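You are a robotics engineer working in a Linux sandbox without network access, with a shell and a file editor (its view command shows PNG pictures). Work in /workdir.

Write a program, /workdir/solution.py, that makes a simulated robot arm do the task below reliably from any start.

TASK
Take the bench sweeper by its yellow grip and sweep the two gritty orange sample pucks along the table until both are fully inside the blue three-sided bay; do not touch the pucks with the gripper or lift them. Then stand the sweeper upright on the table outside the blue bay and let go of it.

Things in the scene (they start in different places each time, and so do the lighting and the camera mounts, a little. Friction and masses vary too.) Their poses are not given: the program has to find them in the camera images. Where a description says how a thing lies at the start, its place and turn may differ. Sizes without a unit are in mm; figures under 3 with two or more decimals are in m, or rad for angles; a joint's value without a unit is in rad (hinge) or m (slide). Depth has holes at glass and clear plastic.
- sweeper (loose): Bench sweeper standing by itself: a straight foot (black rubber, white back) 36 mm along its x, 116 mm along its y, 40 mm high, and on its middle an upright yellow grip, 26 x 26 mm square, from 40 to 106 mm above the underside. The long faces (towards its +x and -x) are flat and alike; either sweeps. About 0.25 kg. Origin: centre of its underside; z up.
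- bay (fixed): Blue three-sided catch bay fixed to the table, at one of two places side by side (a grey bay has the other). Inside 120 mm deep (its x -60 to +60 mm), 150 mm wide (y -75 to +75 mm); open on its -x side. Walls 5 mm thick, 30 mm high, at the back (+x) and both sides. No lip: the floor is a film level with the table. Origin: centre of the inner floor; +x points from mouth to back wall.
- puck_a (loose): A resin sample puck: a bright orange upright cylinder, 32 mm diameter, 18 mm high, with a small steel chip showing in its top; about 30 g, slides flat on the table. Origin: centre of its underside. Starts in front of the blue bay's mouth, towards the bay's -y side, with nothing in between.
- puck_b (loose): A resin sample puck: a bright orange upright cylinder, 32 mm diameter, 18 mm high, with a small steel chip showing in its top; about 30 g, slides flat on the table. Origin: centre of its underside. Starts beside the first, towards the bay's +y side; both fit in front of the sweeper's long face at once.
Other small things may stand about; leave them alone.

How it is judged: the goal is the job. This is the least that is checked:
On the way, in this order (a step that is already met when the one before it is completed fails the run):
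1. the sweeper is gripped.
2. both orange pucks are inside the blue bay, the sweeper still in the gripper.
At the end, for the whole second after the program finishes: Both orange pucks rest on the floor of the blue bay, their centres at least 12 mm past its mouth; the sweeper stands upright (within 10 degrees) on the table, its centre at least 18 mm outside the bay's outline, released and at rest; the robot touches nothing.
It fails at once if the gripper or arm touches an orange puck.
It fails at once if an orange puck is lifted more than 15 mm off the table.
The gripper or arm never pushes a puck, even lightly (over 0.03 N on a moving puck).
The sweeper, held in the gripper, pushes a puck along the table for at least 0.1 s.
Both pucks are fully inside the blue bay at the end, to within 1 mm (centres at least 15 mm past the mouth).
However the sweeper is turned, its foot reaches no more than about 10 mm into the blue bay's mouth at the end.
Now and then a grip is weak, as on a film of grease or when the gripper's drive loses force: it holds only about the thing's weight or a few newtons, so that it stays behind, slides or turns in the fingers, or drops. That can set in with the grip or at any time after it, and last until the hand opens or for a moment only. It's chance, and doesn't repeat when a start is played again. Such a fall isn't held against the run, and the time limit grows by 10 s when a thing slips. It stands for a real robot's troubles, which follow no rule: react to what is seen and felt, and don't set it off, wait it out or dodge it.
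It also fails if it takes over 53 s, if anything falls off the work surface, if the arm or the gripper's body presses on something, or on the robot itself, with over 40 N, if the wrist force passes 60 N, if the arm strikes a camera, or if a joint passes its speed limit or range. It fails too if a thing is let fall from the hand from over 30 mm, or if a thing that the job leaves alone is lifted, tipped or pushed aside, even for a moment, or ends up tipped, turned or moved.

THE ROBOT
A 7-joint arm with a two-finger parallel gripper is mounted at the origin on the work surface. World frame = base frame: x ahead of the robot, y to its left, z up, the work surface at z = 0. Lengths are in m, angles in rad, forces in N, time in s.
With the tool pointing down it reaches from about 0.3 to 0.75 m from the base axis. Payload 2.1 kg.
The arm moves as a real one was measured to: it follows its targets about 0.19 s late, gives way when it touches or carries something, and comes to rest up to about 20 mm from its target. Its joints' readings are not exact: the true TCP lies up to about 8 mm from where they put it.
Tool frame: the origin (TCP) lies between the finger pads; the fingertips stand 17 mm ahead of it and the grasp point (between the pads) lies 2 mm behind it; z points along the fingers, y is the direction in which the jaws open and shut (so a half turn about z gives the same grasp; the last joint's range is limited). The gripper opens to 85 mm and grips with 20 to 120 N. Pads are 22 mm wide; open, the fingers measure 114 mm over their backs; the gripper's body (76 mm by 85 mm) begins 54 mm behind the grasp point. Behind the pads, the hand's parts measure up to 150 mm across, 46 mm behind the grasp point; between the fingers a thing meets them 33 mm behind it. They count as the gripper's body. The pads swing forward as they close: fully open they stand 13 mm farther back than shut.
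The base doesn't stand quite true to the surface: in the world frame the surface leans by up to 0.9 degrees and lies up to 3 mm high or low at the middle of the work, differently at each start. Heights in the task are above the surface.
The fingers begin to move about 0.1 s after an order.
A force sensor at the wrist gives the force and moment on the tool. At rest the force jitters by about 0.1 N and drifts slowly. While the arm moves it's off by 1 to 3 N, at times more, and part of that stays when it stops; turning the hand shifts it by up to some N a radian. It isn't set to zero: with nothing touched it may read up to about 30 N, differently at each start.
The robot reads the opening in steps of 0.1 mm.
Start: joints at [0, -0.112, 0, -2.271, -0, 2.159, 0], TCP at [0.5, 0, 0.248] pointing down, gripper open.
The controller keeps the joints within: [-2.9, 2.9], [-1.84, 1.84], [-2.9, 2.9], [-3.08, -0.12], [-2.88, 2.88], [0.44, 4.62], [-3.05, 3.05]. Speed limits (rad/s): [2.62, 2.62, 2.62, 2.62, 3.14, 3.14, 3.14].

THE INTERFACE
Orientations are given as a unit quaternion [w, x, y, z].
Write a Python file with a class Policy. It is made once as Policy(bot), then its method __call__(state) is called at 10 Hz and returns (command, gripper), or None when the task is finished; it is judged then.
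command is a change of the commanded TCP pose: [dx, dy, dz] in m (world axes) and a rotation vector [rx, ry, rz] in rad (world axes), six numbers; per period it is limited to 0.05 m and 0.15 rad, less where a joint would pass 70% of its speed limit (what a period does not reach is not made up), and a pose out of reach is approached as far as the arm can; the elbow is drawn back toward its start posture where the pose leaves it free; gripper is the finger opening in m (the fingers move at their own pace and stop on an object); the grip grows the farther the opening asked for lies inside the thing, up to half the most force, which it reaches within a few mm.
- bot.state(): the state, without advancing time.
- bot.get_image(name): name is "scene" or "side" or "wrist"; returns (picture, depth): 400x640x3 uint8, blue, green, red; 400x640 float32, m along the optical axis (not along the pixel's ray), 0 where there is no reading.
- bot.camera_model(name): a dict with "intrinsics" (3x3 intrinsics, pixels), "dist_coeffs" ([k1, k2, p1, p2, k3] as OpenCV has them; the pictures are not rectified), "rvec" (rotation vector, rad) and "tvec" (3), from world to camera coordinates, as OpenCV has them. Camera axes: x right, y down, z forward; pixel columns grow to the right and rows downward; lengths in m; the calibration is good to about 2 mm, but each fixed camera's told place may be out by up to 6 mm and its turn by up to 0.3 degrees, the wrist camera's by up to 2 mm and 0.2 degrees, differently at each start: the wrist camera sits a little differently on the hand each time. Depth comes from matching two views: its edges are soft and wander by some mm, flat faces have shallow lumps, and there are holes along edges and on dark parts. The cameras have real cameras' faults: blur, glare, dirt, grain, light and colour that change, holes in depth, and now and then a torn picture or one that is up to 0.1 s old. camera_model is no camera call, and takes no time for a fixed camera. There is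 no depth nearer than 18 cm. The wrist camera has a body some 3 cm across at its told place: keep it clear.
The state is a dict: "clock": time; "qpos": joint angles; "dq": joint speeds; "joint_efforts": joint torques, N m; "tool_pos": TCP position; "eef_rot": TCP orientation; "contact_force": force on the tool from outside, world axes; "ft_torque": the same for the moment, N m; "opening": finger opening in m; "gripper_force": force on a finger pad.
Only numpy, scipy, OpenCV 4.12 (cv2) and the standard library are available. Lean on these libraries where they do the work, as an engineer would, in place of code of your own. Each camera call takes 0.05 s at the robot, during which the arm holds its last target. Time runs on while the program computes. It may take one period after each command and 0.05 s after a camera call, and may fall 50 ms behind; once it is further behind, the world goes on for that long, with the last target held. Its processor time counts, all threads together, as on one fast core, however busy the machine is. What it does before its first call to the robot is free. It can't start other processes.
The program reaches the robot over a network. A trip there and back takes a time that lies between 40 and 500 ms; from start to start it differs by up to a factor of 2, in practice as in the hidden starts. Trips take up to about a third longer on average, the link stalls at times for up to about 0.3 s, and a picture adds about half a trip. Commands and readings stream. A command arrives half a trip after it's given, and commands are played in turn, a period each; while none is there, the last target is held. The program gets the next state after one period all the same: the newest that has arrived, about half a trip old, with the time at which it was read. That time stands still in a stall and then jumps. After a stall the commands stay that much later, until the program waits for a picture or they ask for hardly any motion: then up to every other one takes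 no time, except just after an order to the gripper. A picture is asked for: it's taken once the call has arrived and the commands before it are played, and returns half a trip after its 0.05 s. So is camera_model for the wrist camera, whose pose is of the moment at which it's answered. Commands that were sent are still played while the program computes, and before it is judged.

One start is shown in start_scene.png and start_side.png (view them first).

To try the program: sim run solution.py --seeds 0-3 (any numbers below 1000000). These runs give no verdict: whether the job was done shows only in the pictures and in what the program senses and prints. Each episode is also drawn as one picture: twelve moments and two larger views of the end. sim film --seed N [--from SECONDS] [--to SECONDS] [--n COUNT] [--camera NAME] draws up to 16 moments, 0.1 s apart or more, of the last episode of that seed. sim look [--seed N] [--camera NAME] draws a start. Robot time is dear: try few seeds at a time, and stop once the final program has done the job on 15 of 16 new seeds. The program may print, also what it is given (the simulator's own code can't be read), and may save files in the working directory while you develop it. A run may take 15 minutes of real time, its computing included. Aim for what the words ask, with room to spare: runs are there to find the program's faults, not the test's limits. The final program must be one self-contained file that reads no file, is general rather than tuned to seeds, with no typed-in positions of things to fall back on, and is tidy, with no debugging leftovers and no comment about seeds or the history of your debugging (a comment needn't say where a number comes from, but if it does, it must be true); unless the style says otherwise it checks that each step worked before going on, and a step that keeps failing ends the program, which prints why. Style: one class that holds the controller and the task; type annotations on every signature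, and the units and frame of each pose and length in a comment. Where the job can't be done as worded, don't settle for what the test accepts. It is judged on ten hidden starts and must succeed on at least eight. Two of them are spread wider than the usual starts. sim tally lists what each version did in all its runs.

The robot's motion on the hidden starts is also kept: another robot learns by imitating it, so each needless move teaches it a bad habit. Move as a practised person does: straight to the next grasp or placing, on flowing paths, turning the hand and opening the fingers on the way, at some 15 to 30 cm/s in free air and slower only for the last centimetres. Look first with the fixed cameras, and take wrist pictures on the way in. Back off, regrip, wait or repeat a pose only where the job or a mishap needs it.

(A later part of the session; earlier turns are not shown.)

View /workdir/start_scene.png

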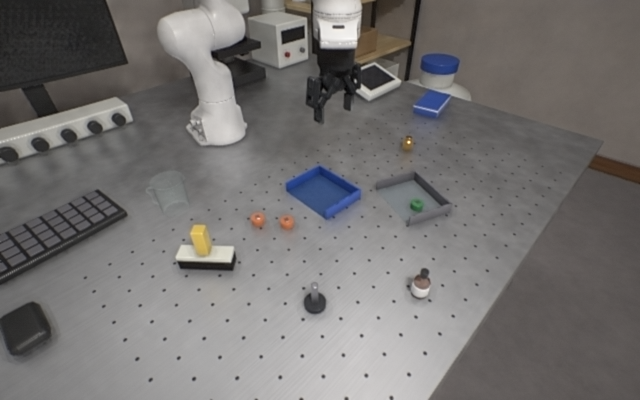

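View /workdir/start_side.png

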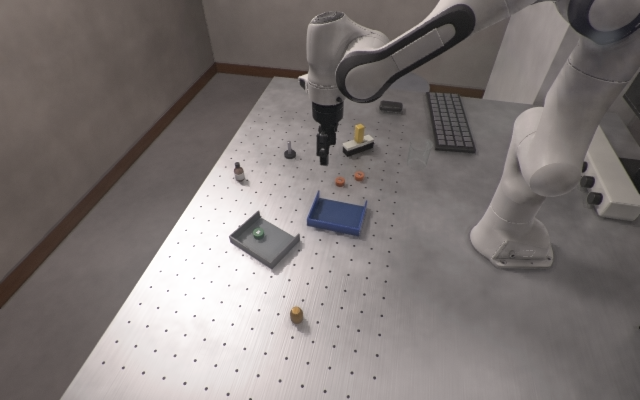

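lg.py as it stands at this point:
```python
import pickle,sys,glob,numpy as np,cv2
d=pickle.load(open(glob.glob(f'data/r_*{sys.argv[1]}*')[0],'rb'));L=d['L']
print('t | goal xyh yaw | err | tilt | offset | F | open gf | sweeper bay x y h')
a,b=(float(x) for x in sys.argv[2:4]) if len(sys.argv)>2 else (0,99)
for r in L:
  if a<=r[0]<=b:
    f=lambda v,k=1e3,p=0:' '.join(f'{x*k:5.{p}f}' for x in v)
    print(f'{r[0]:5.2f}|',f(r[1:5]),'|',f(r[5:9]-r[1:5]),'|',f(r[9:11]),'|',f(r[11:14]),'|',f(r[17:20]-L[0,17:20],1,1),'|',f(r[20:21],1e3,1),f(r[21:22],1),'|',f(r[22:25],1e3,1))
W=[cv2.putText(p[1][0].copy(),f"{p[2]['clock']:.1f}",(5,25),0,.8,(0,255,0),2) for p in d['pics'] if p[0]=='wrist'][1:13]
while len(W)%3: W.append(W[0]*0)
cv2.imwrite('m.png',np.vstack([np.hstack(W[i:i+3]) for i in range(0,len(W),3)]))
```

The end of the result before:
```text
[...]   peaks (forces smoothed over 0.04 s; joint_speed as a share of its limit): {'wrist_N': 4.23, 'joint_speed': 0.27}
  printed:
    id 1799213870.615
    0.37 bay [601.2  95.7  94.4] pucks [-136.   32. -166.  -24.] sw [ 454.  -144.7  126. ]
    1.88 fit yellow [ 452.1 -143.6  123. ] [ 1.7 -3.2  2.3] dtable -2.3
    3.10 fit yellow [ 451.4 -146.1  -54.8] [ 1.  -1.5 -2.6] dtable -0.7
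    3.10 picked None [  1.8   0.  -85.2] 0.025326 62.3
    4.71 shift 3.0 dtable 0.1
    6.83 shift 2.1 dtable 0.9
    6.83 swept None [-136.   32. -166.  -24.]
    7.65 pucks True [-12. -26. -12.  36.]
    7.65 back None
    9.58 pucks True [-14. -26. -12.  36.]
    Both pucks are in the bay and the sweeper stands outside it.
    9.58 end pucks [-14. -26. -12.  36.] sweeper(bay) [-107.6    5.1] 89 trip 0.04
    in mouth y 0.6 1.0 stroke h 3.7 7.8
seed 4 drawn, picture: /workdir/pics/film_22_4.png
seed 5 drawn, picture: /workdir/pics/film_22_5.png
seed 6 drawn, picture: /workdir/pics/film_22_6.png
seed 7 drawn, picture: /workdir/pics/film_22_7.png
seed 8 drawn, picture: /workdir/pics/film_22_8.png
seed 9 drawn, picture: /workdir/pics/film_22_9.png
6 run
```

```bash
cd /workdir; python3 - <<'E'
import glob,pickle
for f in sorted(glob.glob('data/r_*')): print(f,pickle.load(open(f,'rb'))['L'][-1,0])
E
python3 lg.py 851.550 2 9; python3 lg.py 851.479 0 0; sim film --seed 4 --from 6 --to 11 --n 12 --camera wrist
```

View /workdir/m.png

```text
data/r_1799213851.479.pkl 10.0167
data/r_1799213851.520.pkl 9.2
data/r_1799213851.550.pkl 8.675
data/r_1799213870.044.pkl 10.7667
data/r_1799213870.615.pkl 9.5833
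t | goal xyh yaw | err | tilt | offset | F | open gf | sweeper bay x y h
 2.04|   443  -189    99   377 |    -4     0    41   -30 |    -9     1 |     1     4    -3 |  -0.6  -0.8   0.9 |  64.6     0 | -239.1 189.0 140.2
 2.14|   443  -189    90   378 |    -2     2    40   -10 |   -11    -0 |     2     3    -3 |  -1.4  -0.4   0.5 |  56.0     0 | -236.9 187.3 129.9
 2.24|   443  -189    87   378 |    -1     5    30     3 |   -10    -1 |     1     2    -3 |  -1.4  -0.3   0.2 |  56.0     0 | -234.6 186.0 117.2
 2.34|   443  -189    87   378 |    -0     6    17     9 |    -8     0 |     1     1    -3 |  -1.4  -0.3  -0.0 |  56.0     0 | -233.7 185.4 104.0
 2.43|   443  -189    87   378 |    -1     5     6     9 |    -6     3 |     2    -0    -3 |  -1.1  -1.3  -0.6 |  56.0     0 | -234.1 185.8  93.1
 2.54|   443  -189    87   378 |    -2     4    -3     7 |    -4     8 |     2    -1    -2 |  -0.8  -0.9  -0.8 |  48.9     0 | -235.5 187.3  84.4
 2.64|   443  -189    87   378 |    -3     2    -6     5 |    -3    10 |     2    -1    -2 |  -0.4  -1.6   0.2 |  34.0     1 | -237.1 188.3  81.4
 2.86|   443  -189    91   378 |    -3     0    -9     1 |    -2     5 |     3    -1    -1 |  -0.9  -0.6  -1.3 |  25.3    63 | -238.4 186.0  -1.1
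 2.96|   444  -189   101   376 |    -4    -0   -19     2 |    -1     5 |     4    -1     0 |  -0.7  -0.6  -0.7 |  25.3    63 | -238.4 186.0  -1.1
 3.06|   447  -188   117   367 |    -8    -1   -35    11 |    -1     5 |     4    -1     0 |  -1.1  -0.6  -2.1 |  25.3    63 | -238.4 185.9  -1.1
 3.16|   458  -185   131   344 |   -17    -3   -49    36 |    -1     3 |     4    -1     1 |  -1.2  -1.3  -2.6 |  25.3    63 | -238.5 184.6  -0.2
 3.26|   476  -182   138   304 |   -31    -8   -51    77 |    -3    -5 |     2    -1     1 |  -1.9  -0.7  -2.8 |  25.3    63 | -238.9 180.5   4.0
 3.36|   496  -177   137   257 |   -46   -12   -40   123 |    -1    -7 |     1    -1     3 |  -1.5  -0.5  -3.2 |  25.3    63 | -238.6 175.2  14.0
 3.46|   517  -173   135   208 |   -58   -15   -23   155 |     2   -11 |    -1    -1     5 |  -2.9  -1.4  -2.6 |  25.3    63 | -236.9 166.1  29.0
 3.56|   539  -168   132   159 |   -67   -16    -6   171 |     3   -19 |    -1    -0     5 |  -0.9  -1.5  -1.3 |  25.3    63 | -233.3 152.9  43.7
 3.66|   561  -164   130   110 |   -73   -16     7   177 |     3   -26 |    -1    -0     3 |  -1.6  -0.4  -2.1 |  25.3    63 | -227.9 137.7  54.4
 3.68|   581  -159   128    63 |   -89   -19    11   212 |     3   -28 |    -0    -0     1 |  -1.1  -0.2  -1.5 |  25.3    63 | -226.4 133.8  56.2
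 3.86|   600  -155   125    21 |   -76   -13    18   167 |     2   -28 |    -0    -1    -1 |  -0.4  -0.5  -2.1 |  25.3    63 | -214.8 102.5  59.8
 3.96|   616  -152   119   -16 |   -72   -11    19   156 |     2   -23 |    -0    -2    -2 |  -0.4  -0.2  -1.8 |  25.3    63 | -208.7  82.1  56.0
 4.17|   627  -150   108   -40 |   -39    -5    16    87 |     0    -9 |     0    -3    -1 |   0.2  -0.4  -1.8 |  25.3    63 | -199.2  38.7  41.8
 4.28|   627  -146    95   -40 |   -23    -7    22    63 |    -1    -6 |     1    -3    -0 |   1.0   0.6  -2.6 |  25.3    63 | -197.2  23.1  34.2
 4.38|   628  -136    90   -40 |   -15   -18    20    48 |    -2    -3 |     1    -3     1 |   0.8  -0.5  -2.2 |  25.3    63 | -197.0  14.4  27.3
 4.47|   628  -124    90   -40 |   -10   -30    14    33 |    -3    -0 |     2    -2     2 |   0.4   0.3  -1.7 |  25.3    63 | -197.1   8.9  21.0
 4.57|   628  -112    90   -40 |    -8   -40     5    22 |    -1     8 |     3    -1     3 |   0.4  -0.8  -2.3 |  25.3    63 | -194.9   6.7  12.4
 4.67|   629  -100    90   -40 |    -8   -44    -3    13 |     3    18 |     4    -1     5 |   0.5  -1.0  -3.4 |  25.3    63 | -187.0   6.4   4.1
 4.77|   629   -88    90   -40 |    -7   -45    -6     9 |     6    22 |     4    -1     6 |  -0.5  -0.7  -3.2 |  25.3    63 | -175.9   5.5   0.9
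 4.88|   630   -76    90   -40 |    -4   -41    -6     6 |     9    21 |     5    -1     8 |  -0.8   0.0  -2.5 |  25.3    63 | -160.2   2.7   0.9
 4.97|   630   -64    90   -40 |    -2   -39    -6     4 |    10    20 |     4    -1     9 |  -0.3   0.3  -3.0 |  25.3    63 | -145.8   0.1   1.3
 5.08|   631   -52    90   -40 |     0   -37    -5     3 |    11    18 |     4    -1     9 |   0.1   0.8  -2.7 |  25.3    63 | -132.6  -1.7   2.0
 5.17|   631   -40    90   -40 |     2   -38    -4     2 |    10    16 |     3    -1    10 |   0.5  -0.3  -2.0 |  25.3    63 | -120.9  -3.5   3.1
 5.28|   632   -28    90   -40 |     4   -39    -2     1 |     8    13 |     2    -1    10 |   0.2  -0.5  -2.4 |  25.3    63 | -109.8  -5.2   4.6
 5.38|   632   -16    90   -40 |     5   -39    -1     0 |     5    10 |     0    -1    10 |   0.0  -0.1  -2.5 |  25.3    63 | -98.5  -6.6   6.0
 5.47|   633    -6    90   -40 |     6   -38    -0    -0 |     3     7 |    -1    -1    10 |   0.6  -0.3  -2.8 |  25.3    63 | -86.8  -7.1   6.9
 5.57|   633    -3    90   -40 |     5   -30     0    -0 |     2     5 |    -2    -1    10 |   0.7  -0.8  -2.5 |  25.3    63 | -75.7  -6.5   7.1
 5.67|   633    -3    90   -40 |     4   -17     0    -0 |     1     4 |    -3    -1    10 |   0.2  -0.6  -2.7 |  25.3    63 | -62.8  -5.1   7.1
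 5.89|   633    -6    90   -40 |     2     4    -0     2 |    -0     3 |    -3    -2    10 |   0.1   0.6  -2.2 |  25.3    63 | -45.6  -1.9   7.0
 5.99|   632   -16    90   -40 |     1    14     0     2 |    -0     3 |    -4    -3    10 |   0.2  -0.3  -2.3 |  25.3    63 | -44.8  -0.9   7.0
 6.09|   632   -31    90   -40 |     2    29     0     2 |    -0     3 |    -4    -3    10 |   0.3   0.3  -2.6 |  25.3    63 | -45.2  -0.4   7.1
 6.18|   631   -47    90   -40 |     2    43     0    -1 |    -1     2 |    -4    -3    10 |   0.3   0.5  -2.3 |  25.3    63 | -47.1  -0.2   7.1
 6.29|   631   -57    90   -40 |     2    45    -0   -12 |    -2     1 |    -4    -3    10 |  -0.4   1.2  -2.8 |  25.3    63 | -54.7  -0.0   7.0
 6.39|   631   -60    90   -40 |     1    35     0   -21 |    -4     1 |    -4    -3    10 |   0.1   1.0  -2.6 |  25.3    63 | -68.4  -0.1   7.0
 6.72|   631   -60    88   -40 |    -1    -7     3   -22 |    -8     0 |    -4    -3    10 |  -0.1  -1.4  -2.2 |  25.3    63 | -110.0   1.0   7.5
 6.83|   631   -60    82   -40 |    -1    -7     9   -21 |    -7     0 |    -4    -3    10 |   0.2  -0.1  -2.6 |  25.3    63 | -109.9   1.1   7.4
 6.92|   631   -60    76   -40 |    -1    -6    14   -20 |    -7     0 |    -4    -3    10 |   0.3   0.1  -2.5 |  25.3    63 | -109.0   1.0   7.4
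 7.03|   631   -60    74   -40 |    -1    -5    16   -19 |    -7    -1 |    -4    -3    10 |   0.5  -0.1  -2.3 |  25.3    63 | -108.3   1.2   6.8
 7.12|   631   -60    74   -40 |    -2    -5    14   -19 |    -7    -2 |    -4    -3    10 |   0.1  -0.3  -2.2 |  25.3    63 | -108.2   2.1   5.0
 7.22|   631   -60    74   -40 |    -4    -5    11   -19 |    -7    -2 |    -4    -3    10 |   0.1  -0.2  -2.4 |  25.3    63 | -108.1   4.0   1.8
 7.32|   631   -60    80   -40 |    -5    -5     3   -19 |    -7    -4 |    -4    -3    10 |  -1.2   0.3   1.9 |  25.3    63 | -108.0   4.4   0.0
 7.42|   631   -60    80   -40 |    -5    -5     3   -19 |    -7    -4 |    -4    -3    10 |  -1.2  -0.3   1.6 |  25.3    63 | -108.0   4.4  -0.0
 7.53|   631   -60    80   -40 |    -4    -5     3   -19 |    -7    -4 |    -4    -3    10 |   0.2  -0.3   0.4 |  32.6     0 | -107.9   4.3   0.0
 7.62|   631   -60    83   -40 |    -4    -5     1   -19 |    -7    -5 |    -2    -2     9 |   0.1  -0.1  -0.2 |  47.3     0 | -107.9   4.1   0.4
 7.72|   631   -60    91   -40 |    -4    -5    -8   -19 |    -7    -5 |    -1    -1     8 |  -0.0  -0.3  -0.3 |  62.0     0 | -107.9   4.0   0.7
 7.83|   631   -60   106   -40 |    -4    -4   -22   -18 |    -7    -6 |    -1    -0     8 |   0.0  -0.1  -0.3 |  76.0     0 | -107.6   3.8   1.1
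 7.92|   631   -60   124   -40 |    -3    -4   -39   -16 |    -7    -8 |    -0     0     8 |   0.1  -0.3  -0.7 |  85.0     0 | -106.8   3.1   2.3
 8.02|   631   -60   138   -40 |    -1    -3   -49   -12 |    -6   -15 |    -0     0     8 |   0.3   0.5  -0.9 |  85.0     0 | -105.6   0.7   6.3
 8.12|   631   -60   147   -40 |     2    -2   -48    -9 |    -6   -23 |    -1     1     8 |   0.5  -0.1  -1.5 |  85.0     0 | -104.5  -2.5  16.4
 8.22|   631   -60   150   -40 |     4    -1   -37    -6 |    -5   -23 |    -2     1     8 |   0.1  -0.3  -1.3 |  85.0     0 | -103.9  -4.1  30.1
 8.68|   631   -60   150   -40 |     3    -0     6    -2 |    -4   -20 |    -2     1     8 |   0.3  -0.0  -0.2 |  85.0     0 | -103.4  -2.5  73.5
t | goal xyh yaw | err | tilt | offset | F | open gf | sweeper bay x y h
picture: /workdir/pics/part_0_4.png
```

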